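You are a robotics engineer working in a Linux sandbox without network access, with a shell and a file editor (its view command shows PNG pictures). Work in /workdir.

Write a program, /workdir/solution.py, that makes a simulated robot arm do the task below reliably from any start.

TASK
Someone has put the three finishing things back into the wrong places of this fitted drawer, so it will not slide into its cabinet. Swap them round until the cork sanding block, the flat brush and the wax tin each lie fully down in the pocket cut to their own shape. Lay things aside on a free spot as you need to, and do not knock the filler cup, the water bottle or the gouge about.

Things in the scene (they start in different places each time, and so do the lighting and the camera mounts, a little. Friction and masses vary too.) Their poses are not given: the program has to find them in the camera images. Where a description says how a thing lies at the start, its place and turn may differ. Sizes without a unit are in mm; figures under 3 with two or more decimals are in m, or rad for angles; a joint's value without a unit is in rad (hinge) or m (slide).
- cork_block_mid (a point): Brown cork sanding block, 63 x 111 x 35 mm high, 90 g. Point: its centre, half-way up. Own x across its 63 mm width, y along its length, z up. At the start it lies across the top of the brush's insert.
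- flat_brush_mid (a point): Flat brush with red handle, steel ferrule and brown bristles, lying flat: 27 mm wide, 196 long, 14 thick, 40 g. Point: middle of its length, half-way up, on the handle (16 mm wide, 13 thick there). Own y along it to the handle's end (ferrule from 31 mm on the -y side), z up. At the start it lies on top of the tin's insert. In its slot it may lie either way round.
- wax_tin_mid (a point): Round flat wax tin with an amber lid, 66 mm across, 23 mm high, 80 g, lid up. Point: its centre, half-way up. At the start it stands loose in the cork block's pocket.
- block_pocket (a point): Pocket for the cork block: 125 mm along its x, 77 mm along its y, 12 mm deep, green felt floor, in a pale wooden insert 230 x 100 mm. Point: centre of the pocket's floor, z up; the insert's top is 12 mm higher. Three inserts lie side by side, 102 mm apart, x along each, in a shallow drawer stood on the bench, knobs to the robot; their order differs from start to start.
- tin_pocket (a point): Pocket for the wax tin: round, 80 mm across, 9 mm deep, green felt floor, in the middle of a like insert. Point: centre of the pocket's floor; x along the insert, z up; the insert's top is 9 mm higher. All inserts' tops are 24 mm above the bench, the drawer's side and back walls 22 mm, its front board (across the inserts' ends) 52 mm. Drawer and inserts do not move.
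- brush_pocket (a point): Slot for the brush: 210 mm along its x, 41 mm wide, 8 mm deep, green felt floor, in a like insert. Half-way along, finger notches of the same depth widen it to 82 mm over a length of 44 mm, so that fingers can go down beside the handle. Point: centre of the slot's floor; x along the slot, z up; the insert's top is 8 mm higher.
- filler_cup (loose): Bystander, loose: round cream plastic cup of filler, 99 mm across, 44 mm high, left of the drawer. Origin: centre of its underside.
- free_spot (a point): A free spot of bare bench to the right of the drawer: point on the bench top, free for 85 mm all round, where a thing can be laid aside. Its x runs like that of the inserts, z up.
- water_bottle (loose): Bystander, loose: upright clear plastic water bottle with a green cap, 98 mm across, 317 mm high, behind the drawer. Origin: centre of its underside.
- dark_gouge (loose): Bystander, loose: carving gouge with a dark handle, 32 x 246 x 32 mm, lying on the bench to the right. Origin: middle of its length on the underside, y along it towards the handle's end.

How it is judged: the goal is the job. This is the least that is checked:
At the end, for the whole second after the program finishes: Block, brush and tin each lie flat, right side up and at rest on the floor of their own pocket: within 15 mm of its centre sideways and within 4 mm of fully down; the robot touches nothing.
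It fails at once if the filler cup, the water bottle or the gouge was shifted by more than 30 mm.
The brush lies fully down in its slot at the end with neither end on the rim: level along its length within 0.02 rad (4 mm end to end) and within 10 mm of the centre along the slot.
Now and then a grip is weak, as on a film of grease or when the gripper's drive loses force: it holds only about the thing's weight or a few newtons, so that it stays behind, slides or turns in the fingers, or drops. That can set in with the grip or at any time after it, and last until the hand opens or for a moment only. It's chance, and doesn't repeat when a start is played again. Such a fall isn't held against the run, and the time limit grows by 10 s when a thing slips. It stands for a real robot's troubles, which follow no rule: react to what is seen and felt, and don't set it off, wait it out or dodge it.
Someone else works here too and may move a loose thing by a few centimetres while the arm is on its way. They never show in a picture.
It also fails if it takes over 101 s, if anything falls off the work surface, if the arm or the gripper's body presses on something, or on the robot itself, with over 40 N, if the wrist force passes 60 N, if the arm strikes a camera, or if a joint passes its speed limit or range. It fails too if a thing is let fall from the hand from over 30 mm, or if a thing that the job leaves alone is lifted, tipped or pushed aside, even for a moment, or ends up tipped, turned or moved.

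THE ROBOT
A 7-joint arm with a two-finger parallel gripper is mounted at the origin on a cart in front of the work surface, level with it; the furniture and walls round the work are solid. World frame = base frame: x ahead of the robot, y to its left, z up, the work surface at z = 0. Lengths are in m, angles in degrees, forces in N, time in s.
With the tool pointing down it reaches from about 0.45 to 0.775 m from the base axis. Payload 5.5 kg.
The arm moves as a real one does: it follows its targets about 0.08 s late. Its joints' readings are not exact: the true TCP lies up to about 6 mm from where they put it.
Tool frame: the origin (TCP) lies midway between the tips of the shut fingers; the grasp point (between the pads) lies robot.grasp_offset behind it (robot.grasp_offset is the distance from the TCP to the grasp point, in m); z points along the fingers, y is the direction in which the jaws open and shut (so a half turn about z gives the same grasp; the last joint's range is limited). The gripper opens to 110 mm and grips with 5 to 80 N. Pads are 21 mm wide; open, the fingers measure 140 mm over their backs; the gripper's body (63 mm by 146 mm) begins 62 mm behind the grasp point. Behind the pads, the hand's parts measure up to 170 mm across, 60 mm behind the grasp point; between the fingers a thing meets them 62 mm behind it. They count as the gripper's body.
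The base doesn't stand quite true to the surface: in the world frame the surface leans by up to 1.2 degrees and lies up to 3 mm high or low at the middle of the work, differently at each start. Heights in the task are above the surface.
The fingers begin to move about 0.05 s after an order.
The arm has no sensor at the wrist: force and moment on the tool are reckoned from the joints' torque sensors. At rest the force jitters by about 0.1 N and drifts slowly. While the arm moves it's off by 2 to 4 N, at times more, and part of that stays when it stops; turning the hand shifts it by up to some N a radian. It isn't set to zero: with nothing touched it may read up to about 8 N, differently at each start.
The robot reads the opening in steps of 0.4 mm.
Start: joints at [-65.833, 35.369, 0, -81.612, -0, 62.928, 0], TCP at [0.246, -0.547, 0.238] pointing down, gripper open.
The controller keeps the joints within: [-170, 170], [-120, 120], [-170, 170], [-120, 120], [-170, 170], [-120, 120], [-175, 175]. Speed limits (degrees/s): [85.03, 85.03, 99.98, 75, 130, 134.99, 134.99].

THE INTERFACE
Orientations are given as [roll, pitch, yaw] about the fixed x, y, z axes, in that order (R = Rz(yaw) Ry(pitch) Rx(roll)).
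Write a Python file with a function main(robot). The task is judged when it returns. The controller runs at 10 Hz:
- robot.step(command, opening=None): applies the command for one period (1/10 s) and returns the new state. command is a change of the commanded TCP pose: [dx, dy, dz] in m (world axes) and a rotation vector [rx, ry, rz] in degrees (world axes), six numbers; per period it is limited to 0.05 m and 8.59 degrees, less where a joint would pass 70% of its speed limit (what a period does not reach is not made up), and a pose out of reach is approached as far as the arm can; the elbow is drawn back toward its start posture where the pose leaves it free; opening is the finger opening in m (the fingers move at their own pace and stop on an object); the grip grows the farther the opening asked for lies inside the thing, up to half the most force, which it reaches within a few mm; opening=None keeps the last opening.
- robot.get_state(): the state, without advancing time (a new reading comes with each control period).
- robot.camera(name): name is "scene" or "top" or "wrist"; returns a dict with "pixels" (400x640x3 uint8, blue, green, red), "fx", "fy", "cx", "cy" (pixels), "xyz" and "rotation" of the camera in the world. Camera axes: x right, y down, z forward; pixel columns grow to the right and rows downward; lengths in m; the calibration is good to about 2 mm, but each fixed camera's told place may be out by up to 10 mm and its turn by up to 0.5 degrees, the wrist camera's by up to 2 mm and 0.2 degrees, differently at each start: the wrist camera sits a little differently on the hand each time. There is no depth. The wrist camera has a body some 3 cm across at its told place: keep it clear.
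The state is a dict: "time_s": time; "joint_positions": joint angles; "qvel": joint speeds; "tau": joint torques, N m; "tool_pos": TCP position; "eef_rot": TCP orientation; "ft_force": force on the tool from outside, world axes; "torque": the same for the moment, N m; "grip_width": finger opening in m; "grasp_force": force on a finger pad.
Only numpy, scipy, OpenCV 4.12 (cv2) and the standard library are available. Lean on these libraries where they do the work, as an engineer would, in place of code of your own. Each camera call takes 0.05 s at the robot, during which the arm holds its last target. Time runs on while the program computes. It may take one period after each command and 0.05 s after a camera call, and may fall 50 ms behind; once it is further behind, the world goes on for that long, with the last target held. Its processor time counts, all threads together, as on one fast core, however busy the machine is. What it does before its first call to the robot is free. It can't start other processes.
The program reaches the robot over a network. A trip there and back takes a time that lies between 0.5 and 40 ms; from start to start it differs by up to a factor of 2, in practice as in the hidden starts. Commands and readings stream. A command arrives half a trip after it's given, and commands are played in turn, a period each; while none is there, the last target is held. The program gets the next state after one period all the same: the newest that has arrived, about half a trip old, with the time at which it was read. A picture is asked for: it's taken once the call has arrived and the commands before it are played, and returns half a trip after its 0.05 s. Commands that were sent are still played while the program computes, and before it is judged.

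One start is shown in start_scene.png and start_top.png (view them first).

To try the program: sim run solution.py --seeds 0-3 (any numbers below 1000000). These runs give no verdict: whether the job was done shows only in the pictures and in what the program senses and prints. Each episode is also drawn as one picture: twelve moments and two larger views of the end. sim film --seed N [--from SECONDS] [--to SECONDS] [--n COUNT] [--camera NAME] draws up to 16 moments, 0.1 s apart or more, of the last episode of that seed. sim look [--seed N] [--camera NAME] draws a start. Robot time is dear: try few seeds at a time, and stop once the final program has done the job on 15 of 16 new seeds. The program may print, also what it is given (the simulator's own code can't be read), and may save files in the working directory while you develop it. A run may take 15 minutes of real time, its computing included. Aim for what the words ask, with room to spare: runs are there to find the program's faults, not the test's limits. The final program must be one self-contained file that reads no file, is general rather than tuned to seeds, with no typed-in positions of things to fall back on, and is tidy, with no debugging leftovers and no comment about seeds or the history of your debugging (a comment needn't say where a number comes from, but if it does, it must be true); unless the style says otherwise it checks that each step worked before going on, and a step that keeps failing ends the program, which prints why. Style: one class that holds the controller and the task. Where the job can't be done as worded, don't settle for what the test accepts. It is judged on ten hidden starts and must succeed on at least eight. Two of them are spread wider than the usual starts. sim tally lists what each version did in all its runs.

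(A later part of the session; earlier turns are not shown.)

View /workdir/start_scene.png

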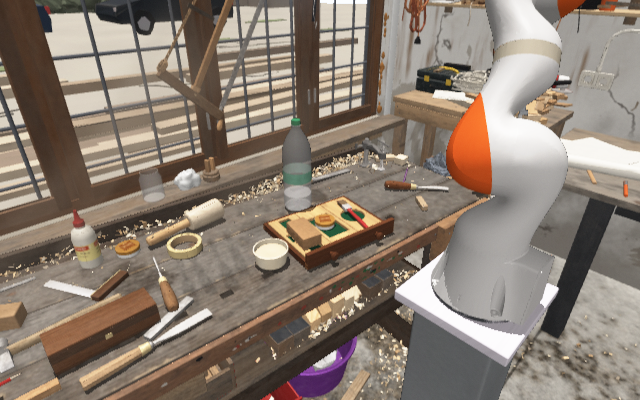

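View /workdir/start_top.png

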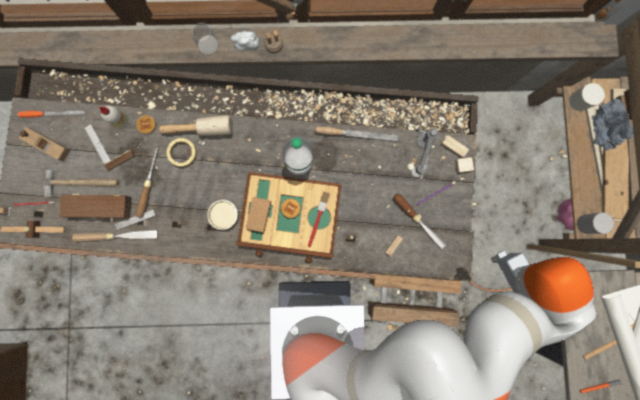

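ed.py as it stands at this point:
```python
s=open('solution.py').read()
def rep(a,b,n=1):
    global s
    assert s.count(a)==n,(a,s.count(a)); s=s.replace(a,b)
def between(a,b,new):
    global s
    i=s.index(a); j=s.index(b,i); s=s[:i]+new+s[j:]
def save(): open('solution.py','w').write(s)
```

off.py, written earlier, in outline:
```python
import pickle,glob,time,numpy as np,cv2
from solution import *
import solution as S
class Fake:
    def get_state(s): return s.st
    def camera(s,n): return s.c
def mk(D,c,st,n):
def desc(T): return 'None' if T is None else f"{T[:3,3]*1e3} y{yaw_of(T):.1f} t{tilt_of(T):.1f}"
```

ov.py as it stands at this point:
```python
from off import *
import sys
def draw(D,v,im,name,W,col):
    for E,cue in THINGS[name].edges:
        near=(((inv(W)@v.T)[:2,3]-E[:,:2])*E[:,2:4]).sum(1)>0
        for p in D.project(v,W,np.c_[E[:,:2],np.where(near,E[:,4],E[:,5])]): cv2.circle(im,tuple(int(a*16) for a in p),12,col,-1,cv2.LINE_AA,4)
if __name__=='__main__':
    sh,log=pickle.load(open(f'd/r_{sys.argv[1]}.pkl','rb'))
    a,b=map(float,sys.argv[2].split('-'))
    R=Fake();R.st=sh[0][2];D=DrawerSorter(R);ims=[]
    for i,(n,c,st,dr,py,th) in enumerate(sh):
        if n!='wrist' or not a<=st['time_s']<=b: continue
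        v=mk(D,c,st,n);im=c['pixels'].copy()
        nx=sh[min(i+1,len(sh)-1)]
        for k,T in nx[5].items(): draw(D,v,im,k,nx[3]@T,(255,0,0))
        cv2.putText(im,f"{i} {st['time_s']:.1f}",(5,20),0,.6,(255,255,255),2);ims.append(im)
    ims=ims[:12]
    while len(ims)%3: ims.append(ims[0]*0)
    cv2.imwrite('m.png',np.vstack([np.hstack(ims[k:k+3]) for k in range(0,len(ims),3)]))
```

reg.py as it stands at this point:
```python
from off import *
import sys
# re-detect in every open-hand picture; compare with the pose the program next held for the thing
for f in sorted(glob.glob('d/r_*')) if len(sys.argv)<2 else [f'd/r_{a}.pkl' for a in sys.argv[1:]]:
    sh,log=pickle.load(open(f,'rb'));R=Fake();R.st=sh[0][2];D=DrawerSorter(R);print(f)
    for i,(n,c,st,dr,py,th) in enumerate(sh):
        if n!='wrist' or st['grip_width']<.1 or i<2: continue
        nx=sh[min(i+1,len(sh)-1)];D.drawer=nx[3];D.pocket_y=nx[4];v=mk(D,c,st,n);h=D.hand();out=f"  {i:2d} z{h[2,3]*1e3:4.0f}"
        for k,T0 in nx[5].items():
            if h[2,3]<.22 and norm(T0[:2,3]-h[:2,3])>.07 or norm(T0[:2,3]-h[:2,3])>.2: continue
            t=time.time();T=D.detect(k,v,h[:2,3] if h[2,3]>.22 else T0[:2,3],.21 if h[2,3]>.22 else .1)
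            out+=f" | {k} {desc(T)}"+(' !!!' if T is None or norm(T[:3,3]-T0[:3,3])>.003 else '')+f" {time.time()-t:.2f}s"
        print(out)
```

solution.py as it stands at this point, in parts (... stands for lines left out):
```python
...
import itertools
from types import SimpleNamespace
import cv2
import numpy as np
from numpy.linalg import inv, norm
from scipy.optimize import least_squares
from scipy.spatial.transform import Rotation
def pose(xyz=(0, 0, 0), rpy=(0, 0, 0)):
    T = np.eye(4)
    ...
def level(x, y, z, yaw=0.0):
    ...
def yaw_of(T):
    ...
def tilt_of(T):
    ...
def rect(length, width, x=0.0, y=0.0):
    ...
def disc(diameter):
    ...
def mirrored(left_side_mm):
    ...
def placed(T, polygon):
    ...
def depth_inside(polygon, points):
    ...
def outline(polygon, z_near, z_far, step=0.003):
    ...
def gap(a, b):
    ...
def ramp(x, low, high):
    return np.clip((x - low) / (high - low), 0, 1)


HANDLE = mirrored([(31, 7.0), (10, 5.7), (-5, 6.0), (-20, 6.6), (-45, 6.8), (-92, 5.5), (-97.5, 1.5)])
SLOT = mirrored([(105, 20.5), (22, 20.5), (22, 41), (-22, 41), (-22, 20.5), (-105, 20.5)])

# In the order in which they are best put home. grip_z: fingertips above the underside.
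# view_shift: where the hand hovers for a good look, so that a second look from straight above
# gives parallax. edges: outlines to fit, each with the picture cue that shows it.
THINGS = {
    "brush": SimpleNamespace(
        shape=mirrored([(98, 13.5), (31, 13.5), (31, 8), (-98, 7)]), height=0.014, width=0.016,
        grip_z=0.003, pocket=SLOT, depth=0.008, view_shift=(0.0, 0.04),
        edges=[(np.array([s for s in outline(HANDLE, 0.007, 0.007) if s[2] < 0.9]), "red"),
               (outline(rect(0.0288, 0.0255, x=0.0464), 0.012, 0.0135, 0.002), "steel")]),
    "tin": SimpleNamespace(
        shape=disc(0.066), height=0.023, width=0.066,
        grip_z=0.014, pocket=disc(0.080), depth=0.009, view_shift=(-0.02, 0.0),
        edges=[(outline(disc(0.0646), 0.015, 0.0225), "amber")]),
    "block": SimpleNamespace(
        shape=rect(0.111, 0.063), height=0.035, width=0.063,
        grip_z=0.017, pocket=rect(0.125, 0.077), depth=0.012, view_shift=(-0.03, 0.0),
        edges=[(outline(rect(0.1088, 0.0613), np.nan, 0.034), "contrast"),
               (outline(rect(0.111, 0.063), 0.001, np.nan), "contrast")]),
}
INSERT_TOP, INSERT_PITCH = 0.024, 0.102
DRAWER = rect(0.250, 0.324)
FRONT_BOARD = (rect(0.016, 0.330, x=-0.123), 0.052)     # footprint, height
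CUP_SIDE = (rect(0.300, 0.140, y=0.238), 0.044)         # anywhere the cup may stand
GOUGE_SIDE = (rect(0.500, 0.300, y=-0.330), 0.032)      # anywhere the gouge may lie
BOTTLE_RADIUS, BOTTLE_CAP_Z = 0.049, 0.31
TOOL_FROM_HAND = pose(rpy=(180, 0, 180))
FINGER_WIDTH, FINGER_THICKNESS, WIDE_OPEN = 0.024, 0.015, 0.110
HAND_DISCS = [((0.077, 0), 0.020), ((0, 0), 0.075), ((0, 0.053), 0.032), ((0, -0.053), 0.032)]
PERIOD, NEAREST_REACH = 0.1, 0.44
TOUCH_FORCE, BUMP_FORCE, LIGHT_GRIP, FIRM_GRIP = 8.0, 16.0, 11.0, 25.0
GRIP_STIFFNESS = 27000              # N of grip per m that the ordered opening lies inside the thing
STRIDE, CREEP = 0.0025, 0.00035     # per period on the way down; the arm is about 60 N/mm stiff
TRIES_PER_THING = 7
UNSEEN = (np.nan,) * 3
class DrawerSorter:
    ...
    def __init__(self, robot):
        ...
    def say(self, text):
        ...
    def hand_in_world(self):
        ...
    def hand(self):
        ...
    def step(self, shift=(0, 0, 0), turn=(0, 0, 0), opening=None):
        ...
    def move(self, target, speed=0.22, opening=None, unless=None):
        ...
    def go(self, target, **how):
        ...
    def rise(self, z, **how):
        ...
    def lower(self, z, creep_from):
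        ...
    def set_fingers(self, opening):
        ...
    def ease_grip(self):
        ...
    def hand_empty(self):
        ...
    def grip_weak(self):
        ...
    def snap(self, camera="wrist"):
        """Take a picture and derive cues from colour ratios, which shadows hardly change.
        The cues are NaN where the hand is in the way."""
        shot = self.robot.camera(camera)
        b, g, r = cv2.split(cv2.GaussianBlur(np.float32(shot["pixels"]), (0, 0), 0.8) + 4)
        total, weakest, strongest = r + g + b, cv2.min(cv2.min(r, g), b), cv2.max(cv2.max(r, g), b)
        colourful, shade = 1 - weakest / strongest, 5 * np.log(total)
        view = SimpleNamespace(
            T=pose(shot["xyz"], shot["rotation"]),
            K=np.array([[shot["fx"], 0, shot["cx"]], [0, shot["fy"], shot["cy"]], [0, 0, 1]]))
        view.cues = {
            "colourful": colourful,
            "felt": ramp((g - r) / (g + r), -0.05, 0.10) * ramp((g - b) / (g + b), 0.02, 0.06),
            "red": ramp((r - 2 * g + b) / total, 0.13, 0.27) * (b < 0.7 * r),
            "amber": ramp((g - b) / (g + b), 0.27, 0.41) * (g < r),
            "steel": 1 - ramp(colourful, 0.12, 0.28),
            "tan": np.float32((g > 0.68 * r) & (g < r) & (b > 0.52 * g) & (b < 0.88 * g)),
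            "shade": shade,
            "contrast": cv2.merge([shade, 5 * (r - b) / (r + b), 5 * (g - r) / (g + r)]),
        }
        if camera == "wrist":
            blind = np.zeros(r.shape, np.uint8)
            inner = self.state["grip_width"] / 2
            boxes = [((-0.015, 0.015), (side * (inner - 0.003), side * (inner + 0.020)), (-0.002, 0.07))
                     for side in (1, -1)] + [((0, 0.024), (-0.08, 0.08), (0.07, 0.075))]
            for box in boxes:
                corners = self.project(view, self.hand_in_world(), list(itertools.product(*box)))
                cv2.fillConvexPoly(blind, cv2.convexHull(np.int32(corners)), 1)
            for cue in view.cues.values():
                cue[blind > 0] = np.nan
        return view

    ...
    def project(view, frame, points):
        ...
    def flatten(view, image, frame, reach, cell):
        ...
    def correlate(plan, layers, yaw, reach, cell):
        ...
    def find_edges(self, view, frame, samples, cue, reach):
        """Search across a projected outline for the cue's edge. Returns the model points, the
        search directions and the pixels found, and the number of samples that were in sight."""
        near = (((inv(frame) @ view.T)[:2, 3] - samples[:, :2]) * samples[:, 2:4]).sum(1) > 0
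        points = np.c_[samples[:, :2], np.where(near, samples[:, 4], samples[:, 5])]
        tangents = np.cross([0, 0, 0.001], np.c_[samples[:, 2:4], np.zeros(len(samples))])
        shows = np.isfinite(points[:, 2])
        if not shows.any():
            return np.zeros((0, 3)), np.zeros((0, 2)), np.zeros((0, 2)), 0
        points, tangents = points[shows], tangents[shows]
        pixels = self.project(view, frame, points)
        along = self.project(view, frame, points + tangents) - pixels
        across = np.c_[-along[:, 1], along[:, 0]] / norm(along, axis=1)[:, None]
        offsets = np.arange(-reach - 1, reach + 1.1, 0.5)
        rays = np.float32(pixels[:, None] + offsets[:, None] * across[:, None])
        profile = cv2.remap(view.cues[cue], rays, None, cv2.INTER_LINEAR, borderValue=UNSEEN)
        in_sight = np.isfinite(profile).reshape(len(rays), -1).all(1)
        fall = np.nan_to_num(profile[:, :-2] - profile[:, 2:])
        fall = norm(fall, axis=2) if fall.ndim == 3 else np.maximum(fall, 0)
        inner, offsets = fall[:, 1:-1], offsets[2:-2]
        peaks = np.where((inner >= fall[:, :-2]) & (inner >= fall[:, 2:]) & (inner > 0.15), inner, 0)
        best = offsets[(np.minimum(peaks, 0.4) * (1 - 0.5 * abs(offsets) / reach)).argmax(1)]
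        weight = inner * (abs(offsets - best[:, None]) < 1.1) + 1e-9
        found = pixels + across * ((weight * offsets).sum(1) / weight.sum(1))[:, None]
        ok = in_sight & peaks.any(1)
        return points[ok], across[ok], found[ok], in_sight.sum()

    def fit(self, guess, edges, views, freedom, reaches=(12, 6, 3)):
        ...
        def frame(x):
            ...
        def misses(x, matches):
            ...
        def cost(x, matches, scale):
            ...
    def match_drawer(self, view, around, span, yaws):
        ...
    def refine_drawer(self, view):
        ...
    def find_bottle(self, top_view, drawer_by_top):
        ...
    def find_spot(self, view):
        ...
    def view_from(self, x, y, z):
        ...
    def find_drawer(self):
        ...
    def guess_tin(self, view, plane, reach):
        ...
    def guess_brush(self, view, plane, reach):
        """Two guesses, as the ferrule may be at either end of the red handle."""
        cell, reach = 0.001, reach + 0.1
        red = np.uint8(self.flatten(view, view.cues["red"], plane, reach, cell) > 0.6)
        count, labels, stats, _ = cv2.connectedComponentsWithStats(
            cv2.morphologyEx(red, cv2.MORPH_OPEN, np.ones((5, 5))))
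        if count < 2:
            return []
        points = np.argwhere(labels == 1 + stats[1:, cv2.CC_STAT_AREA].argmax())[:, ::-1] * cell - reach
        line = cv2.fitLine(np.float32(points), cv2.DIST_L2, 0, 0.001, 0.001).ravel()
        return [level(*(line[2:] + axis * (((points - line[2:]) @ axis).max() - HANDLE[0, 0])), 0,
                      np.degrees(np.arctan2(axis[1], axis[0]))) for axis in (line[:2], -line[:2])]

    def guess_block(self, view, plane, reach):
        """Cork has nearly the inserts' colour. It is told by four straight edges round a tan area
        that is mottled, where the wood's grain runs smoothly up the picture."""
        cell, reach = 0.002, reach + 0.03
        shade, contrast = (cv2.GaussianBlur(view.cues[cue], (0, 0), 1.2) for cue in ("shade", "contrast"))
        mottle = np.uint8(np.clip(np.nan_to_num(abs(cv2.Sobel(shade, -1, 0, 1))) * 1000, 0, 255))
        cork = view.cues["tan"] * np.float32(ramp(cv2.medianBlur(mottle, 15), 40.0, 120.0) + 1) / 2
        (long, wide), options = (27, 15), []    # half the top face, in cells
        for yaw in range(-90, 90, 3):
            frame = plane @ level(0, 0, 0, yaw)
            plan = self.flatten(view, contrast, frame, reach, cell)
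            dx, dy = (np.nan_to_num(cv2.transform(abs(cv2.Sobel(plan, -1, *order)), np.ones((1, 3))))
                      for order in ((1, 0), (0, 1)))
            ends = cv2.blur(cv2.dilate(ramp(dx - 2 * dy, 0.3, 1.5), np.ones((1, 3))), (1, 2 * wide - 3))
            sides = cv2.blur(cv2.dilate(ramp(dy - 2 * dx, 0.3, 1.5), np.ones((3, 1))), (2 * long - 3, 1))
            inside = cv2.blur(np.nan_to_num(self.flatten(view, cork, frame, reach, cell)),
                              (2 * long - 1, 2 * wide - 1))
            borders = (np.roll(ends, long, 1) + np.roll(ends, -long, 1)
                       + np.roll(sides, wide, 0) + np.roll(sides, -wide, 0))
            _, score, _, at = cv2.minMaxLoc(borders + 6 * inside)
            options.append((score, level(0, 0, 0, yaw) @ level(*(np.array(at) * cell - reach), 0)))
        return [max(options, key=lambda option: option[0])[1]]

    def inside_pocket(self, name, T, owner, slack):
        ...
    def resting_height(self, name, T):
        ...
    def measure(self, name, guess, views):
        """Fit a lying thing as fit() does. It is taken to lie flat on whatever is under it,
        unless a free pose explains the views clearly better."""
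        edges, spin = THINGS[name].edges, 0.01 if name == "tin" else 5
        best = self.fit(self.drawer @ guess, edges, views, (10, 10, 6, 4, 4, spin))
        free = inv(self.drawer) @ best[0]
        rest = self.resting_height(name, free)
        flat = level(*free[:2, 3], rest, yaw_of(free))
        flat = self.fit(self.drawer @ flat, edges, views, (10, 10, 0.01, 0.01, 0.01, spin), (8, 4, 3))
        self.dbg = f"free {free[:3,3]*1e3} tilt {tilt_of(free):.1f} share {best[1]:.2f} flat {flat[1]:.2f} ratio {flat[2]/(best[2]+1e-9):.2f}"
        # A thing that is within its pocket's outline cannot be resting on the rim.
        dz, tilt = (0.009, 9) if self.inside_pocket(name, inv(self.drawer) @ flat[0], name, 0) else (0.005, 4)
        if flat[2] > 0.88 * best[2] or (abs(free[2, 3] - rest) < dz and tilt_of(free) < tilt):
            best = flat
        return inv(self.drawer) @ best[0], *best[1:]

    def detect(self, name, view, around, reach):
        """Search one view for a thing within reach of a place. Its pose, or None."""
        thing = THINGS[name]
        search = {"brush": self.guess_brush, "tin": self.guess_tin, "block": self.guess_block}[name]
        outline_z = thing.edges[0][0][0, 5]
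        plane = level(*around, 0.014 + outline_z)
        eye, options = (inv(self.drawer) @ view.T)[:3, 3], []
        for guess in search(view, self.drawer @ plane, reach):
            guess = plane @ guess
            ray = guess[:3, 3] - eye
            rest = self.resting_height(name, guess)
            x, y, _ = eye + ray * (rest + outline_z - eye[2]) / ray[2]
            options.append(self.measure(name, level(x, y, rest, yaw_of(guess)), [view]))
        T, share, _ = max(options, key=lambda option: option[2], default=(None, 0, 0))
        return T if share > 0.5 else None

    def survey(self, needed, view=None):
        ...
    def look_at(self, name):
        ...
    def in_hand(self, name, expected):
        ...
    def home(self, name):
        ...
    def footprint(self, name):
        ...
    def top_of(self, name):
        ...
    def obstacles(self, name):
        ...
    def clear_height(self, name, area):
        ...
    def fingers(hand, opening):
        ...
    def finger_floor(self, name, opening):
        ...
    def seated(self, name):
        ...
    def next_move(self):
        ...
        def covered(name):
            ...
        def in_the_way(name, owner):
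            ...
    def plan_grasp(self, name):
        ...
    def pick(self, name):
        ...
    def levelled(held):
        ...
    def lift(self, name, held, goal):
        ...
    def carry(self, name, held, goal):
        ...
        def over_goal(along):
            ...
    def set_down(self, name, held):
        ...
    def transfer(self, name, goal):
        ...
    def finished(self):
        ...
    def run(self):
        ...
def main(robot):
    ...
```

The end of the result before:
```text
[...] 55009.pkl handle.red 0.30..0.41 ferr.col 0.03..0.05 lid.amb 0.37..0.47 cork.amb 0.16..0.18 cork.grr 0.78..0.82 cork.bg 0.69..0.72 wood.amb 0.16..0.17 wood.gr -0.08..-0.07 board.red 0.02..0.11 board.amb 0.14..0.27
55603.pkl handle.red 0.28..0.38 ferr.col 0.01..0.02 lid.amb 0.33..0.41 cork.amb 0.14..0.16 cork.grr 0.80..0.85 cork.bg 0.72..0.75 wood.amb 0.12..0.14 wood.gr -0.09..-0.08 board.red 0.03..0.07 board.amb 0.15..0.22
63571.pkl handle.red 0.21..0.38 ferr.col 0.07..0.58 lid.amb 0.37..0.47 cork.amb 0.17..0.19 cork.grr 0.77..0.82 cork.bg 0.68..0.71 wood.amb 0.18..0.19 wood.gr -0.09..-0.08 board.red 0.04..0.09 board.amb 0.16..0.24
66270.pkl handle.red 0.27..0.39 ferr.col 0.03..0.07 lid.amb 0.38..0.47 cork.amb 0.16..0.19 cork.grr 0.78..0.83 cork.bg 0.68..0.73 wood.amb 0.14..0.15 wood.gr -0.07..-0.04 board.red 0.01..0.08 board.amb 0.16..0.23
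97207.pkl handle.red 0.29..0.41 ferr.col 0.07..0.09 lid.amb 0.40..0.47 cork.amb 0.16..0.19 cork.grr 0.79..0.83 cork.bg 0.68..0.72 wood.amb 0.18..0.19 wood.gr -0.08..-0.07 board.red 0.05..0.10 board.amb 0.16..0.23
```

```bash
cd /workdir; python3 - <<'E'
from ed import *
rep("0.13, 0.27) * (b","0.12, 0.23) * (b"); rep("0.27, 0.41)","0.23, 0.35)")
rep("reach, cell) > 0.6)","reach, cell) > 0.5)")
between("        points = np.argwhere(labels","        return [level(*(line",'''        points = np.argwhere(labels == 1 + stats[1:, cv2.CC_STAT_AREA].argmax())[:, ::-1] * cell - reach
        for _ in range(2):      # gather the pieces into which glare or a finger may cut the handle
            line = cv2.fitLine(np.float32(points), cv2.DIST_L2, 0, 0.001, 0.001).ravel()
            points = np.argwhere(labels > 0)[:, ::-1] * cell - reach
            along, across = ((points - line[2:]) @ axis for axis in (line[:2], (-line[1], line[0])))
            points = points[(abs(along) < 0.1) & (abs(across) < 0.012)]
''')
rep("return T if share > 0.5 else None","return T if share > thing.proof else None")
rep("view_shift=(0.0, 0.04),","view_shift=(0.0, 0.04), proof=0.62,")
rep("view_shift=(-0.02, 0.0),","view_shift=(-0.02, 0.0), proof=0.5,")
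rep("view_shift=(-0.03, 0.0),","view_shift=(-0.03, 0.0), proof=0.5,")
between("# In the order in which","THINGS = {","""# The things, in the order in which they are best put home.
#   grip_z      height of the fingertips above the underside
#   view_shift  where the hand hovers for a look, so that a second look from above gives parallax
#   edges       outlines to fit, each with the picture cue that shows it
#   proof       share of these outlines that must be seen for a find to count
""")
save()
E
cat > reg2.py <<'E'
from off import *
import sys
for f in sorted(glob.glob('d/r_*')) if len(sys.argv)<2 else [f'd/r_{a}.pkl' for a in sys.argv[1:]]:
    sh,log=pickle.load(open(f,'rb'));R=Fake();R.st=sh[0][2];D=DrawerSorter(R);print(f);hv=None;g=None
    for i,(n,c,st,dr,py,th) in enumerate(sh[:-1]):
        if n!='wrist' or i<3: continue
        D.drawer=dr;D.pocket_y=py;v=mk(D,c,st,n);h=D.hand()
        if st['grip_width']>.1: hv=v;continue
        if st['grasp_force']<1:
            k=min(th,key=lambda k:norm(th[k][:2,3]-h[:2,3]))
            T0=D.detect(k,hv,th[k][:2,3],.1);d0=D.dbg
            T,s,_=D.measure(k,T0,[hv,v]);print(' ',i,k,desc(T0),'|',desc(T),D.dbg)
            held=level(0,0,-THINGS[k].grip_z)
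        else:
            D.say=lambda t:print('       ',t);D.in_hand(k,held)
E
OMP_NUM_THREADS=1 python3 reg2.py | grep -A2 -E "block|pkl" | grep -v -E "^--"|cut -c1-190; OMP_NUM_THREADS=1 python3 reg.py | grep -E '!!!|pkl'
```

```text
d/r_13989.pkl
  5 block [ 13.4 100.4  24. ] y4.5 t0.0 | [ 13.2 100.5  24. ] y4.4 t0.0 free [ 12.3 101.1  21. ] tilt 1.7 share 0.92 flat 0.76 ratio 0.92
        DBG in hand [ 0.4 -0.3 -0. ] [ 0.1 -3.2 -0. ] 0.94 w 0.0625 f 40.0
        DBG in hand [-1.2  0.7 -2.4] [0.  3.5 0.2] 0.91 w 0.0625 f 40.0
  23 block [   1.2 -248.9   -0. ] y0.1 t0.0 | [   1.2 -248.9   -0. ] y0.1 t0.0 free [   0.8 -248.7   -1.6] tilt 0.3 share 0.95 flat 0.93 ratio 0.98
        DBG in hand [-0.6  0.7 -0.9] [0.  2.5 0.2] 0.95 w 0.0625 f 40.0
        DBG in hand [ 0.3 -0.3  1.9] [0.  0.4 0. ] 0.98 w 0.0625 f 40.0
d/r_33117.pkl
  5 block [  6.5 103.3  24. ] y-6.5 t0.0 | [  6.3 103.3  24. ] y-6.5 t0.0 free [  5.8 102.8  22.5] tilt 1.1 share 0.93 flat 0.90 ratio 0.97
        DBG in hand [-0.8 -0.7 -1.1] [ 0.  1. -0.] 0.98 w 0.0625 f 40.0
        DBG in hand [-0.9 -0.7 -1.1] [0.  0.9 0. ] 0.96 w 0.0625 f 40.0
  28 block [  -3.8 -250.7   -0. ] y0.1 t0.0 | [  -3.8 -250.5   -0. ] y0.1 t0.0 free [  -4.2 -249.    -1.5] tilt 3.0 share 0.93 flat 0.90 ratio 0.96
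        DBG in hand [-0.  -0.7 -1.4] [ 0.   0.3 -0.1] 0.96 w 0.0625 f 40.0
        DBG in hand [ 0.1 -0.7 -1.2] [ 0.   0.7 -0.1] 0.96 w 0.0625 f 40.0
d/r_4074.pkl
  5 block [-29.   99.6  24. ] y-0.5 t0.0 | [-25.9  99.8  24. ] y-0.4 t0.0 free [-27.   99.5  20.9] tilt 3.6 share 0.73 flat 0.77 ratio 1.04
        DBG in hand [-0.1 -0.6 -1.5] [-0.1  0.5 -0.1] 0.97 w 0.0625 f 40.0
        DBG in hand [-0.3 -0.6 -1.4] [-0.   1.  -0.1] 0.96 w 0.0625 f 40.0
  23 block [ -52.7 -250.8   -0. ] y-0.0 t0.0 | [ -52.3 -250.5   -0. ] y0.2 t0.0 free [ -52.5 -248.8   -2. ] tilt 3.5 share 0.90 flat 0.84 ratio 1.04
        DBG in hand [-0.1 -0.7 -1.2] [-0.1  0.8 -0.6] 0.96 w 0.0625 f 40.0
        DBG in hand [ 0.1 -0.9  0. ] [-0.   1.9 -0.4] 0.98 w 0.0625 f 40.0
d/r_55009.pkl
  5 block [  8.  100.9  24. ] y-2.2 t0.0 | [  8.  101.3  24. ] y-2.0 t0.0 free [  7.7 102.   23.4] tilt 1.4 share 0.89 flat 0.88 ratio 0.99
        DBG in hand [-0.1 -0.8 -2.7] [ 0.  -0.2 -0.1] 0.96 w 0.0625 f 40.0
        DBG in hand [-0.4 -0.8 -1.7] [ 0.   1.8 -0.2] 0.95 w 0.0625 f 40.0
  23 block [   1.5 -251.7   -0. ] y-0.1 t0.0 | [   1.6 -251.3   -0. ] y0.1 t0.0 free [   1.2 -248.5   -1.8] tilt 5.4 share 0.90 flat 0.75 ratio 0.92
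        DBG in hand [-0.6 -1.  -1.5] [ 0.1  1.9 -0. ] 0.96 w 0.0625 f 40.0
        DBG in hand [-0.2 -0.8 -1.8] [ 0.   0.6 -0.1] 0.98 w 0.0625 f 40.0
d/r_55603.pkl
  5 block [   2.3 -104.2   24. ] y-5.9 t0.0 | [   2.3 -104.    24. ] y-6.0 t0.0 free [   1.7 -103.4   21.9] tilt 1.3 share 0.93 flat 0.88 ratio 0.95
        DBG in hand [ 0.1 -2.   3.4] [ 0.   3.1 -0.2] 0.77 w 0.0625 f 40.0
        DBG in hand [-0.4 -1.2 -1.2] [ 0.   2.1 -0.2] 0.90 w 0.0625 f 40.0
  26 block [   1.3 -251.4   -0. ] y0.1 t0.0 | [   1.5 -251.3   -0. ] y0.0 t0.0 free [   0.7 -249.9   -3.5] tilt 2.7 share 0.94 flat 0.76 ratio 0.91
        DBG in hand [ 0.5 -1.2  0.9] [0.  0.5 0.1] 0.95 w 0.0625 f 40.0
        DBG in hand [ 0.5 -1.3  1. ] [0.1 0.7 0.1] 0.97 w 0.0625 f 40.0
d/r_63571.pkl
  5 block [-14.4  -2.8  24. ] y-3.0 t0.0 | [-14.5  -2.5  24. ] y-3.0 t0.0 free [-15.   -1.2  23. ] tilt 3.0 share 0.93 flat 0.88 ratio 0.95
        DBG in hand [-0.4  0.3  0.3] [ 0.   1.5 -0.1] 0.90 w 0.0625 f 40.0
        DBG in hand [-0.8  0.7 -1.2] [-0.   2.2 -0.1] 0.97 w 0.0625 f 40.0
  25 block [   1.2 -249.7    0. ] y0.1 t0.0 | [   1.3 -249.4   -0. ] y0.2 t0.0 free [   1.  -248.2   -0.6] tilt 2.4 share 0.93 flat 0.93 ratio 1.00
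        DBG in hand [-0.4  0.7  0.2] [-0.   2.7 -0.1] 0.96 w 0.0625 f 40.0
        DBG in hand [-0.2  0.6  1.6] [-0.   3.8 -0.2] 0.94 w 0.0625 f 40.0
  31 block [  0.7 102.5  12. ] y-0.3 t0.0 | [  0.6 103.   12. ] y-0.0 t0.0 free [ -0.1 103.4   9.4] tilt 1.7 share 0.97 flat 0.88 ratio 0.92
        DBG in hand [3.5 0.6 1.5] [-0.   7.5 -0.1] 0.88 w 0.0625 f 40.0
d/r_66270.pkl
  5 block [21.2 -3.3 24. ] y2.4 t0.0 | [21.2 -3.1 24. ] y2.5 t0.0 free [20.7 -2.4 21.8] tilt 1.6 share 0.94 flat 0.89 ratio 0.95
        DBG in hand [-0.4 -0.6 -2.2] [ 0.   0.9 -0. ] 0.88 w 0.0625 f 40.0
        DBG in hand [-0.6 -0.8 -2.5] [0.  1.5 0. ] 0.97 w 0.0625 f 40.0
  23 block [   4.3 -250.9   -0. ] y0.1 t0.0 | [   4.8 -250.6   -0. ] y0.3 t0.0 free [   4.2 -248.8   -1.7] tilt 3.8 share 0.93 flat 0.87 ratio 0.93
        DBG in hand [-0.4 -0.8 -1.3] [ 0.   1.7 -0.1] 0.96 w 0.0625 f 40.0
        DBG in hand [-0.1 -0.6 -1. ] [ 0.   0.9 -0.2] 0.96 w 0.0625 f 40.0
d/r_97207.pkl
  5 block [ 9.1  1.1 24. ] y-6.2 t0.0 | [ 9.1  1.5 24. ] y-6.1 t0.0 free [ 8.7  2.2 23. ] tilt 1.7 share 0.84 flat 0.81 ratio 0.97
        DBG in hand [-0.3 -0.7 -1.6] [-0.   0.6 -0.3] 0.90 w 0.0625 f 40.0
        DBG in hand [-0.5 -0.7 -1. ] [0.  2.1 0. ] 0.97 w 0.0625 f 40.0
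  23 block [   1.2 -251.2    0. ] y0.2 t0.0 | [   1.4 -250.8   -0. ] y0.1 t0.0 free [   1.1 -248.6   -1.3] tilt 4.5 share 0.92 flat 0.86 ratio 0.95
        DBG in hand [-0.2 -0.7 -0.8] [ 0.   1.5 -0.1] 0.97 w 0.0625 f 40.0
        DBG in hand [-0.9 -0.2 -4.6] [-0.   0.4 -0. ] 0.96 w 0.0622 f 40.0
d/r_13989.pkl
   8 z 160 | block [  -0.4 -249.2   -0. ] y0.4 t0.0 !!! 0.07s
d/r_33117.pkl
  32 z 230 | brush [  1.7 100.9  16. ] y0.1 t0.0 0.04s | tin [-0.1 -0.5 15. ] y-0.0 t0.0 0.01s | block [  -5.8 -102.4   12. ] y-0.1 t0.0 !!! 0.17s
  33 z 187 | block [  -4.6 -102.8   12. ] y-0.1 t0.0 !!! 0.07s
d/r_4074.pkl
d/r_55009.pkl
d/r_55603.pkl
d/r_63571.pkl
  28 z 172 | block [  5.2 103.   21.4] y-1.2 t6.4 !!! 0.07s
  29 z 178 | block [  0.7 102.5  12. ] y-0.3 t0.0 !!! 0.07s
  33 z 172 | block [  4.4 105.   21.9] y0.2 t0.9 !!! 0.08s
d/r_66270.pkl
d/r_97207.pkl
  27 z 230 | brush [ 1.2 -1.3 16. ] y0.1 t0.0 0.04s | tin [ 0.  99.9 15. ] y0.0 t0.0 0.01s | block [   5.1 -100.7   27.3] y-1.3 t7.3 !!! 0.16s
  28 z 182 | block [   0.2 -103.3   12. ] y-0.2 t0.0 !!! 0.07s
```

```bash
cd /workdir; python3 - <<'E'
from ed import *
between("        # A thing that is within its","            best = flat",'''        # A thing that is within its pocket's outline cannot be resting on the rim.
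        if (flat[2] > 0.88 * best[2] or (abs(free[2, 3] - rest) < 0.005 and tilt_of(free) < 4)
                or (flat[1] > 0.65 and self.inside_pocket(name, inv(self.drawer) @ flat[0], name, -0.001))):
''')
save()
E
cat > dbg.py <<'E'
from ov import *
sh,log=pickle.load(open('d/r_63571.pkl','rb'));R=Fake();R.st=sh[0][2];D=DrawerSorter(R)
om=D.measure
def m(n,g,v):
    r=om(n,g,v);print(desc(g),'->',desc(r[0]),r[1:],D.dbg);return r
D.measure=m;ims=[]
for i in (28,33):
    n,c,st,dr,py,th=sh[i];D.drawer=dr;D.pocket_y=py;v=mk(D,c,st,n);T=D.detect('block',v,(0,.1),.1)
    ims.append(cv2.resize(c['pixels'][20:250,240:420],None,fx=4,fy=4,interpolation=cv2.INTER_CUBIC))
cv2.imwrite('m.png',np.hstack(ims))
E
python3 dbg.py
```

View /workdir/m.png

```text
[  1.7 100.   12. ] y0.0 t0.0 -> [  4.8 102.5  12. ] y-0.2 t0.0 (np.float64(0.7419814724027393), np.float64(83.1019249091068)) free [  4.6 102.3  20.7] tilt 3.8 share 0.82 flat 0.74 ratio 0.89
[  1.5 102.1  12. ] y3.0 t0.0 -> [  0.6 103.3  12. ] y-0.1 t0.0 (np.float64(0.9622833071238635), np.float64(107.7757303978727)) free [ -0.3 103.7   9.8] tilt 1.5 share 0.98 flat 0.96 ratio 0.98
```

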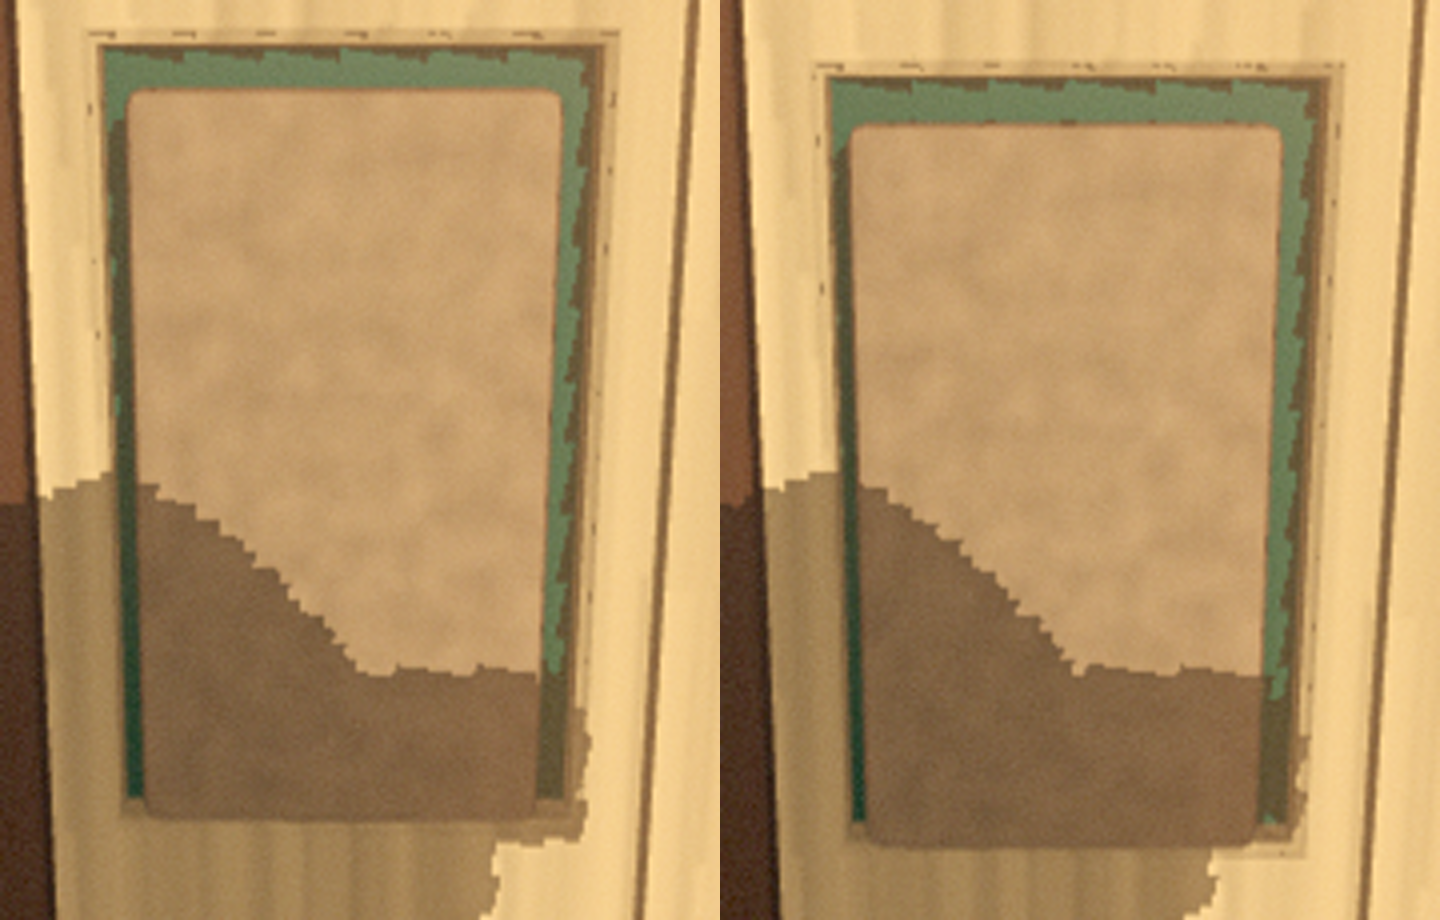

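```bash
cd /workdir; python3 - <<'E'
from ed import *
rep("        fall = norm(fall, axis=2) if fall.ndim == 3 else np.maximum(fall, 0)\n",'''        if cue == "contrast":   # a change of any kind counts, if there is cork's tan just inside it
            inside = np.float32(rays[:, 1:-1] - 3 * across[:, None])
            fall = norm(fall, axis=2) * (cv2.remap(view.cues["tan"], inside, None, cv2.INTER_NEAREST) > 0)
        fall = np.maximum(fall, 0)
''')
between("        rest = self.resting_height(name, free)","        self.dbg",'''        rest = self.resting_height(name, free)
        flat = max((self.fit(self.drawer @ level(*T[:2, 3], rest, yaw_of(T)), edges, views,
                             (10, 10, 0.01, 0.01, 0.01, spin), (8, 4, 3)) for T in (guess, free)),
                   key=lambda result: result[2])
''')
rep('''cv2.dilate(ramp(dx - 2 * dy, 0.3, 1.5), np.ones((1, 3))), (1, 2 * wide - 3))''','''ramp(dx - 2 * dy, 0.3, 1.5), (2 * wide - 3, 1)[::-1])''')
rep('''cv2.dilate(ramp(dy - 2 * dx, 0.3, 1.5), np.ones((3, 1))), (2 * long - 3, 1))''','''ramp(dy - 2 * dx, 0.3, 1.5), (2 * long - 3, 1))''')
rep("(2 * wide - 3, 1)[::-1]","(1, 2 * wide - 3)")
save()
E
python3 dbg.py;OMP_NUM_THREADS=1 python3 reg2.py | grep -E "block|pkl" |cut -c1-190; OMP_NUM_THREADS=1 python3 reg.py | grep -E '!!!|pkl'
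```

```text
[  1.7 102.   12. ] y0.0 t0.0 -> [  0.5 102.5  12. ] y-0.2 t0.0 (np.float64(0.9673911553415685), np.float64(108.34780939825568)) free [ -0.5 102.4  10.4] tilt 1.8 share 0.97 flat 0.97 ratio 0.99
[  1.6 102.   12. ] y0.0 t0.0 -> [  0.6 103.3  12. ] y-0.1 t0.0 (np.float64(0.963619801430836), np.float64(107.92541776025364)) free [ -0.3 103.7  10. ] tilt 1.5 share 0.98 flat 0.96 ratio 0.98
d/r_13989.pkl
  5 block [ 13.4 100.4  24. ] y4.5 t0.0 | [ 13.2 100.5  24. ] y4.4 t0.0 free [ 12.3 101.   21. ] tilt 1.5 share 0.92 flat 0.76 ratio 0.93
  23 block [   1.2 -248.9   -0. ] y0.1 t0.0 | [   1.2 -248.9   -0. ] y0.2 t0.0 free [   0.8 -248.8   -1.6] tilt 0.2 share 0.94 flat 0.94 ratio 0.99
d/r_33117.pkl
  5 block [  6.5 103.3  24. ] y-6.5 t0.0 | [  6.3 103.3  24. ] y-6.5 t0.0 free [  5.8 102.9  22.5] tilt 1.0 share 0.93 flat 0.90 ratio 0.96
  28 block [  -3.8 -250.7   -0. ] y0.1 t0.0 | [  -3.8 -250.5   -0. ] y0.1 t0.0 free [  -4.2 -249.    -1.5] tilt 3.0 share 0.93 flat 0.90 ratio 0.97
d/r_4074.pkl
  5 block [-25.9  99.5  24. ] y-0.5 t0.0 | [-25.9  99.8  24. ] y-0.5 t0.0 free [-26.1  99.9  21.1] tilt 2.5 share 0.77 flat 0.76 ratio 0.96
  23 block [ -52.7 -250.8   -0. ] y-0.0 t0.0 | [ -52.3 -250.5   -0. ] y0.2 t0.0 free [ -52.5 -248.7   -1.9] tilt 3.6 share 0.91 flat 0.84 ratio 0.94
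d/r_55009.pkl
  5 block [  8.  100.9  24. ] y-2.2 t0.0 | [  7.9 101.3  24. ] y-2.0 t0.0 free [  7.7 102.1  23.4] tilt 1.5 share 0.89 flat 0.88 ratio 0.99
  23 block [   1.5 -251.7   -0. ] y-0.1 t0.0 | [   1.7 -251.3   -0. ] y0.1 t0.0 free [   1.2 -248.5   -1.8] tilt 5.4 share 0.90 flat 0.76 ratio 0.93
d/r_55603.pkl
  5 block [   2.3 -104.2   24. ] y-5.9 t0.0 | [   2.3 -104.    24. ] y-6.0 t0.0 free [   1.7 -103.4   21.9] tilt 1.3 share 0.93 flat 0.88 ratio 0.96
  26 block [   1.4 -251.4   -0. ] y0.1 t0.0 | [   1.5 -251.3   -0. ] y0.1 t0.0 free [   0.7 -249.9   -3.4] tilt 2.7 share 0.94 flat 0.77 ratio 0.91
d/r_63571.pkl
  5 block [-14.4  -2.8  24. ] y-3.0 t0.0 | [-14.5  -2.5  24. ] y-3.0 t0.0 free [-14.9  -1.1  23.1] tilt 3.0 share 0.92 flat 0.88 ratio 0.95
  25 block [   1.2 -249.7    0. ] y0.1 t0.0 | [   1.3 -249.3   -0. ] y0.2 t0.0 free [   1.  -248.2   -0.6] tilt 2.5 share 0.94 flat 0.93 ratio 0.99
  31 block [  0.7 102.5  12. ] y-0.3 t0.0 | [  0.7 102.6  12. ] y-0.3 t0.0 free [ -0.1 103.4   9.4] tilt 1.7 share 0.97 flat 0.86 ratio 0.94
d/r_66270.pkl
  5 block [21.2 -3.3 24. ] y2.4 t0.0 | [21.2 -3.1 24. ] y2.5 t0.0 free [20.7 -2.3 21.8] tilt 1.7 share 0.94 flat 0.89 ratio 0.95
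  23 block [   4.3 -250.9   -0. ] y0.1 t0.0 | [   4.8 -250.6   -0. ] y0.3 t0.0 free [   4.2 -248.8   -1.7] tilt 3.8 share 0.93 flat 0.86 ratio 0.93
d/r_97207.pkl
  5 block [ 9.1  1.1 24. ] y-6.2 t0.0 | [ 9.   1.4 24. ] y-6.2 t0.0 free [ 8.7  2.3 23. ] tilt 1.8 share 0.84 flat 0.77 ratio 0.98
  23 block [   1.2 -251.2    0. ] y0.1 t0.0 | [   1.4 -250.8   -0. ] y0.2 t0.0 free [   1.1 -248.6   -1.3] tilt 4.5 share 0.92 flat 0.86 ratio 0.95
d/r_13989.pkl
   8 z 160 | block [  -0.4 -249.3   -0. ] y0.3 t0.0 !!! 0.08s
d/r_33117.pkl
  32 z 230 | brush [  1.7 100.9  16. ] y0.1 t0.0 0.06s | tin [-0.1 -0.5 15. ] y-0.0 t0.0 0.02s | block [  -5.9 -102.4   12. ] y-0.1 t0.0 !!! 0.16s
  33 z 187 | block [  -4.6 -102.8   12. ] y-0.1 t0.0 !!! 0.08s
d/r_4074.pkl
d/r_55009.pkl
d/r_55603.pkl
d/r_63571.pkl
  28 z 172 | block [  0.7 102.6  12. ] y-0.3 t0.0 !!! 0.08s
  29 z 178 | block [  0.7 102.5  12. ] y-0.3 t0.0 !!! 0.08s
d/r_66270.pkl
d/r_97207.pkl
  27 z 230 | brush [ 1.2 -1.3 16. ] y0.1 t0.0 0.05s | tin [ 0.  99.9 15. ] y0.0 t0.0 0.02s | block [  -1.  -103.2   12. ] y-0.1 t0.0 !!! 0.15s
  28 z 182 | block [   0.2 -103.3   12. ] y-0.2 t0.0 !!! 0.08s
```

```bash
cd /workdir; cat > inj.py <<'E'

_PLAN=PLAN   # (name, heading sign, y in the drawer frame)
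_S=dict(n=0,w=0)
def _inject(s,c,o):
    D=_D[0]
    if _S['n']>0:
        _S['n']-=1; return _S['w']
    if _PLAN and o==0 and s.st['grasp_force']>25 and D.handled and D.handled[-1]==_PLAN[0][0]:
        _,sg,y=_PLAN[0]
        if c[1]*sg>.002 and (D.hand()[1,3]-y)*sg>0:
            _PLAN.pop(0); _S.update(n=2,w=s.st['grip_width']+.003); D.say(f'INJECT drop at {D.hand()[:3,3]*1e3}'); return _S['w']
    return o
E
mk(){ (cat solution.py wrap.py; sed "s/=PLAN /=$1 /" inj.py) > $2; }
mk "[('block',-1,-.125),('brush',1,-.02)]" devA.py; mk "[('tin',1,0.0),('block',1,-.13)]" devB.py
sim run devA.py --seeds 2 | grep -v ease| cut -c1-200;  sim run devB.py --seeds 23 | grep -v ease| cut -c1-200
```

```text
seed 2: ran (65.84 s, 1.34 s of it while the program computed)
  peaks (forces smoothed over 0.04 s; joint_speed as a share of its limit): {'wrist_N': 16.16, 'joint_speed': 0.43}
  printed:
      3.6 s  DBG bottle [192.   0.] spot [   1. -250.] {'brush': 0.102, 'block': 0, 'tin': -0.102} [530.2 104.6  -2.6]
      3.6 s  moving the block aside
      6.8 s  DBG pick block [  8.  100.9  24. ] -> [  7.9 101.4  24. ] yaw -2.0 tilt 0.0 free [  7.7 102.   23.3] tilt 1.4 share 0.87 flat 0.87 ratio 1.00
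      9.6 s  DBG in hand [-0.6 -0.8 -2.6] [ 0.   0.2 -0.1] 0.97 w 0.0625 f 40.0
     11.3 s  INJECT drop at [   3.2 -142.6   67. ]
     12.1 s  the block slipped out of the fingers
     13.6 s  DBG placed block [-1.6 -7.5  0. ] yaw -0.1 tilt 0.0 free [   0.6 -257.1    4.4] tilt 1.0 share 0.99 flat 0.99 ratio 1.00
     15.0 s  moving the brush to its pocket
     18.1 s  DBG pick brush [ -1.4 -93.3  24. ] -> [ -1.4 -93.2  24. ] yaw -4.3 tilt 0.0 free [ -1.6 -93.5  23.8] tilt 2.0 share 0.93 flat 0.92 ratio 1.00
     21.6 s  DBG in hand [-0.3 -1.  -2.7] [-0.1 -0.4  0.1] 0.94 w 0.0141 f 40.0
     22.3 s  INJECT drop at [ -0.7 -10.7  50. ]
     23.0 s  the brush slipped out of the fingers
     25.2 s  DBG placed brush [ -1.5 -90.7   8. ] yaw 0.8 tilt 0.0 free [-68.3  11.9  33.8] tilt 1.8 share 0.56 flat 0.55 ratio 1.01
     26.3 s  moving the brush to its pocket
     29.5 s  DBG pick brush [-0.2 11.4 24. ] -> [ 0.9 12.5 32.6] yaw 1.0 tilt 3.1 free [ 0.9 12.5 32.6] tilt 3.1 share 0.94 flat 0.60 ratio 0.72
     31.7 s  DBG in hand [-0.2 -0.8 -0.3] [-0.2  0.7  0.4] 0.92 w 0.0137 f 40.0
     32.7 s  DBG in hand [ 0.2 -0.7  0.4] [-0.1 -0.5  0.4] 0.95 w 0.0137 f 40.0
     36.2 s  DBG down True at 5.0 f 12.8
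     38.2 s  DBG placed brush [ 1.2 -2.4  0. ] yaw -0.6 tilt 0.0 free [-64.6  98.8  27.8] tilt 2.5 share 0.57 flat 0.57 ratio 1.01
     38.2 s  moving the tin to its pocket
     41.0 s  DBG pick tin [22.3  0.1 12. ] -> [22.8  0.7 12. ] yaw 0.0 tilt 0.0 free [21.7  0.7  9.9] tilt 1.1 share 0.91 flat 0.77 ratio 0.92
     44.8 s  DBG in hand [-0.4 -0.8 -1. ] [-0.   1.1 -0. ] 0.98 w 0.0640 f 39.8
     45.8 s  DBG in hand [-0.7 -0.8 -1.7] [ 0.   1.4 -0. ] 0.99 w 0.0640 f 39.8
     48.2 s  DBG down True at 0.1 f 12.9
     50.2 s  DBG placed tin [-0.6 -1.4  0. ] yaw -0.0 tilt 0.0 free [   0.3 -102.7   17.3] tilt 2.7 share 0.99 flat 0.98 ratio 0.99
     50.2 s  moving the block to its pocket
     53.1 s  DBG pick block [   0.8 -257.5    0. ] -> [   0.6 -257.     0. ] yaw 0.1 tilt 0.0 free [   0.4 -254.8    4.5] tilt 4.4 share 0.81 flat 0.68 ratio 0.94
     56.1 s  DBG in hand [-0.2 -0.8  2.3] [ 0.1 -0.4  0. ] 0.95 w 0.0625 f 40.0
     58.2 s  DBG in hand [-0.1 -1.   2.4] [0.  0.  0.3] 0.93 w 0.0625 f 40.0
     61.4 s  DBG down True at -0.2 f 10.9
     63.4 s  DBG placed block [ 0.8 -1.4  0. ] yaw -0.2 tilt 0.0 free [ 2.1 -0.9 17.6] tilt 1.2 share 0.99 flat 0.98 ratio 0.99
     64.3 s  all three lie in their pockets, off centre by 3.7 mm (brush), 2.0 mm (tin), 1.6 mm (block)
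    rec 55009
seed 2 drawn, picture: /workdir/pics/film_13_2.png
1 run
seed 23: stopped at 60.73 s: the force at the wrist passed 60 N (60.73 s, 0.84 s of it while the program computed)
  peaks (forces smoothed over 0.04 s; joint_speed as a share of its limit): {'wrist_N': 65.89, 'joint_speed': 0.52}
  printed:
      3.4 s  DBG bottle [188.  -4.] spot [   1. -250.] {'tin': 0.102, 'brush': 0, 'block': -0.102} [486.7 107.4   0.5]
      3.4 s  moving the block aside
      6.6 s  DBG pick block [ 9.1  1.1 24. ] -> [ 9.   1.4 24. ] yaw -6.2 tilt 0.0 free [ 8.7  2.3 23.1] tilt 1.8 share 0.83 flat 0.77 ratio 0.98
      9.3 s  DBG in hand [-0.6 -0.6 -0.8] [-0.   1.9 -0.3] 0.90 w 0.0625 f 40.0
     11.4 s  DBG in hand [-0.8 -0.6 -1.5] [-0.   1.3 -0.1] 0.97 w 0.0625 f 40.0
     15.0 s  DBG down True at -0.6 f 11.1
     17.1 s  DBG placed block [-0.2 -1.4 -0. ] yaw 0.1 tilt 0.0 free [   0.  -250.9   -2.2] tilt 1.1 share 0.98 flat 0.97 ratio 0.99
     17.1 s  moving the brush to its pocket
     20.4 s  DBG pick brush [  2.7 102.   24. ] -> [  2.6 102.9  24. ] yaw 10.3 tilt 0.0 free [  1.6 103.   19.2] tilt 1.3 share 0.92 flat 0.71 ratio 0.82
     22.9 s  DBG in hand [-0.6 -0.8 -3.8] [-0.1 -0.1  0. ] 0.93 w 0.0137 f 40.0
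     23.9 s  DBG in hand [ 0.9 -0.8 -4.8] [-0.2 -4.4  0.2] 0.92 w 0.0137 f 40.0
     26.5 s  DBG down True at 0.6 f 13.9
     28.6 s  DBG placed brush [-0.5 -0.6 -0. ] yaw -0.1 tilt 0.0 free [-65.8   1.9  30.2] tilt 2.5 share 0.59 flat 0.57 ratio 1.01
     28.6 s  moving the tin to its pocket
     31.5 s  DBG pick tin [-23.  -99.4  12. ] -> [-22.2 -98.9  12. ] yaw 0.0 tilt 0.0 free [-23.6 -98.8   9.6] tilt 1.2 share 0.91 flat 0.75 ratio 0.91
     35.3 s  DBG in hand [-0.1 -0.9 -0.9] [-0.   0.6 -0. ] 0.98 w 0.0636 f 39.7
     36.2 s  INJECT drop at [-9.1 18.3 56. ]
     37.0 s  the tin slipped out of the fingers
     39.5 s  DBG placed tin [ -7.  -58.3   9. ] yaw -0.0 tilt 0.0 free [-6.2 43.8 26. ] tilt 1.6 share 0.99 flat 0.99 ratio 1.00
     40.5 s  moving the tin to its pocket
     43.6 s  DBG pick tin [-6.9 43.8 24. ] -> [-6.2 44.2 24. ] yaw -0.0 tilt 0.0 free [-7.4 44.1 21.7] tilt 0.7 share 0.95 flat 0.78 ratio 0.91
     46.0 s  DBG in hand [-0.1 -0.9 -0.7] [-0.   0.7 -0. ] 0.99 w 0.0636 f 39.9
     46.8 s  DBG in hand [ 0.1 -0.8 -0.7] [0.  0.3 0. ] 0.98 w 0.0636 f 39.9
     49.5 s  DBG down True at 0.1 f 13.1
     51.5 s  DBG placed tin [-0.9 -1.3  0. ] yaw 0.0 tilt 0.0 free [  0.3 100.7  18.6] tilt 1.3 share 0.99 flat 0.99 ratio 1.00
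     51.5 s  moving the block to its pocket
     55.0 s  DBG pick block [   1.1 -251.2   -0. ] -> [   1.4 -250.8   -0. ] yaw 0.2 tilt 0.0 free [   0.9 -248.1   -1.7] tilt 5.4 share 0.90 flat 0.80 ratio 0.93
     57.8 s  DBG in hand [-0.4 -0.6 -1.4] [ 0.   1.4 -0.1] 0.97 w 0.0625 f 40.0
     58.8 s  INJECT drop at [   0.3 -123.5   61. ]
     59.2 s  DBG in hand [ 0.7 -1.3  0.9] [-0.   0.3 -0.2] 0.70 w 0.0562 f 0.0
    rec 97207
seed 23 drawn, picture: /workdir/pics/film_14_23.png
1 run
```

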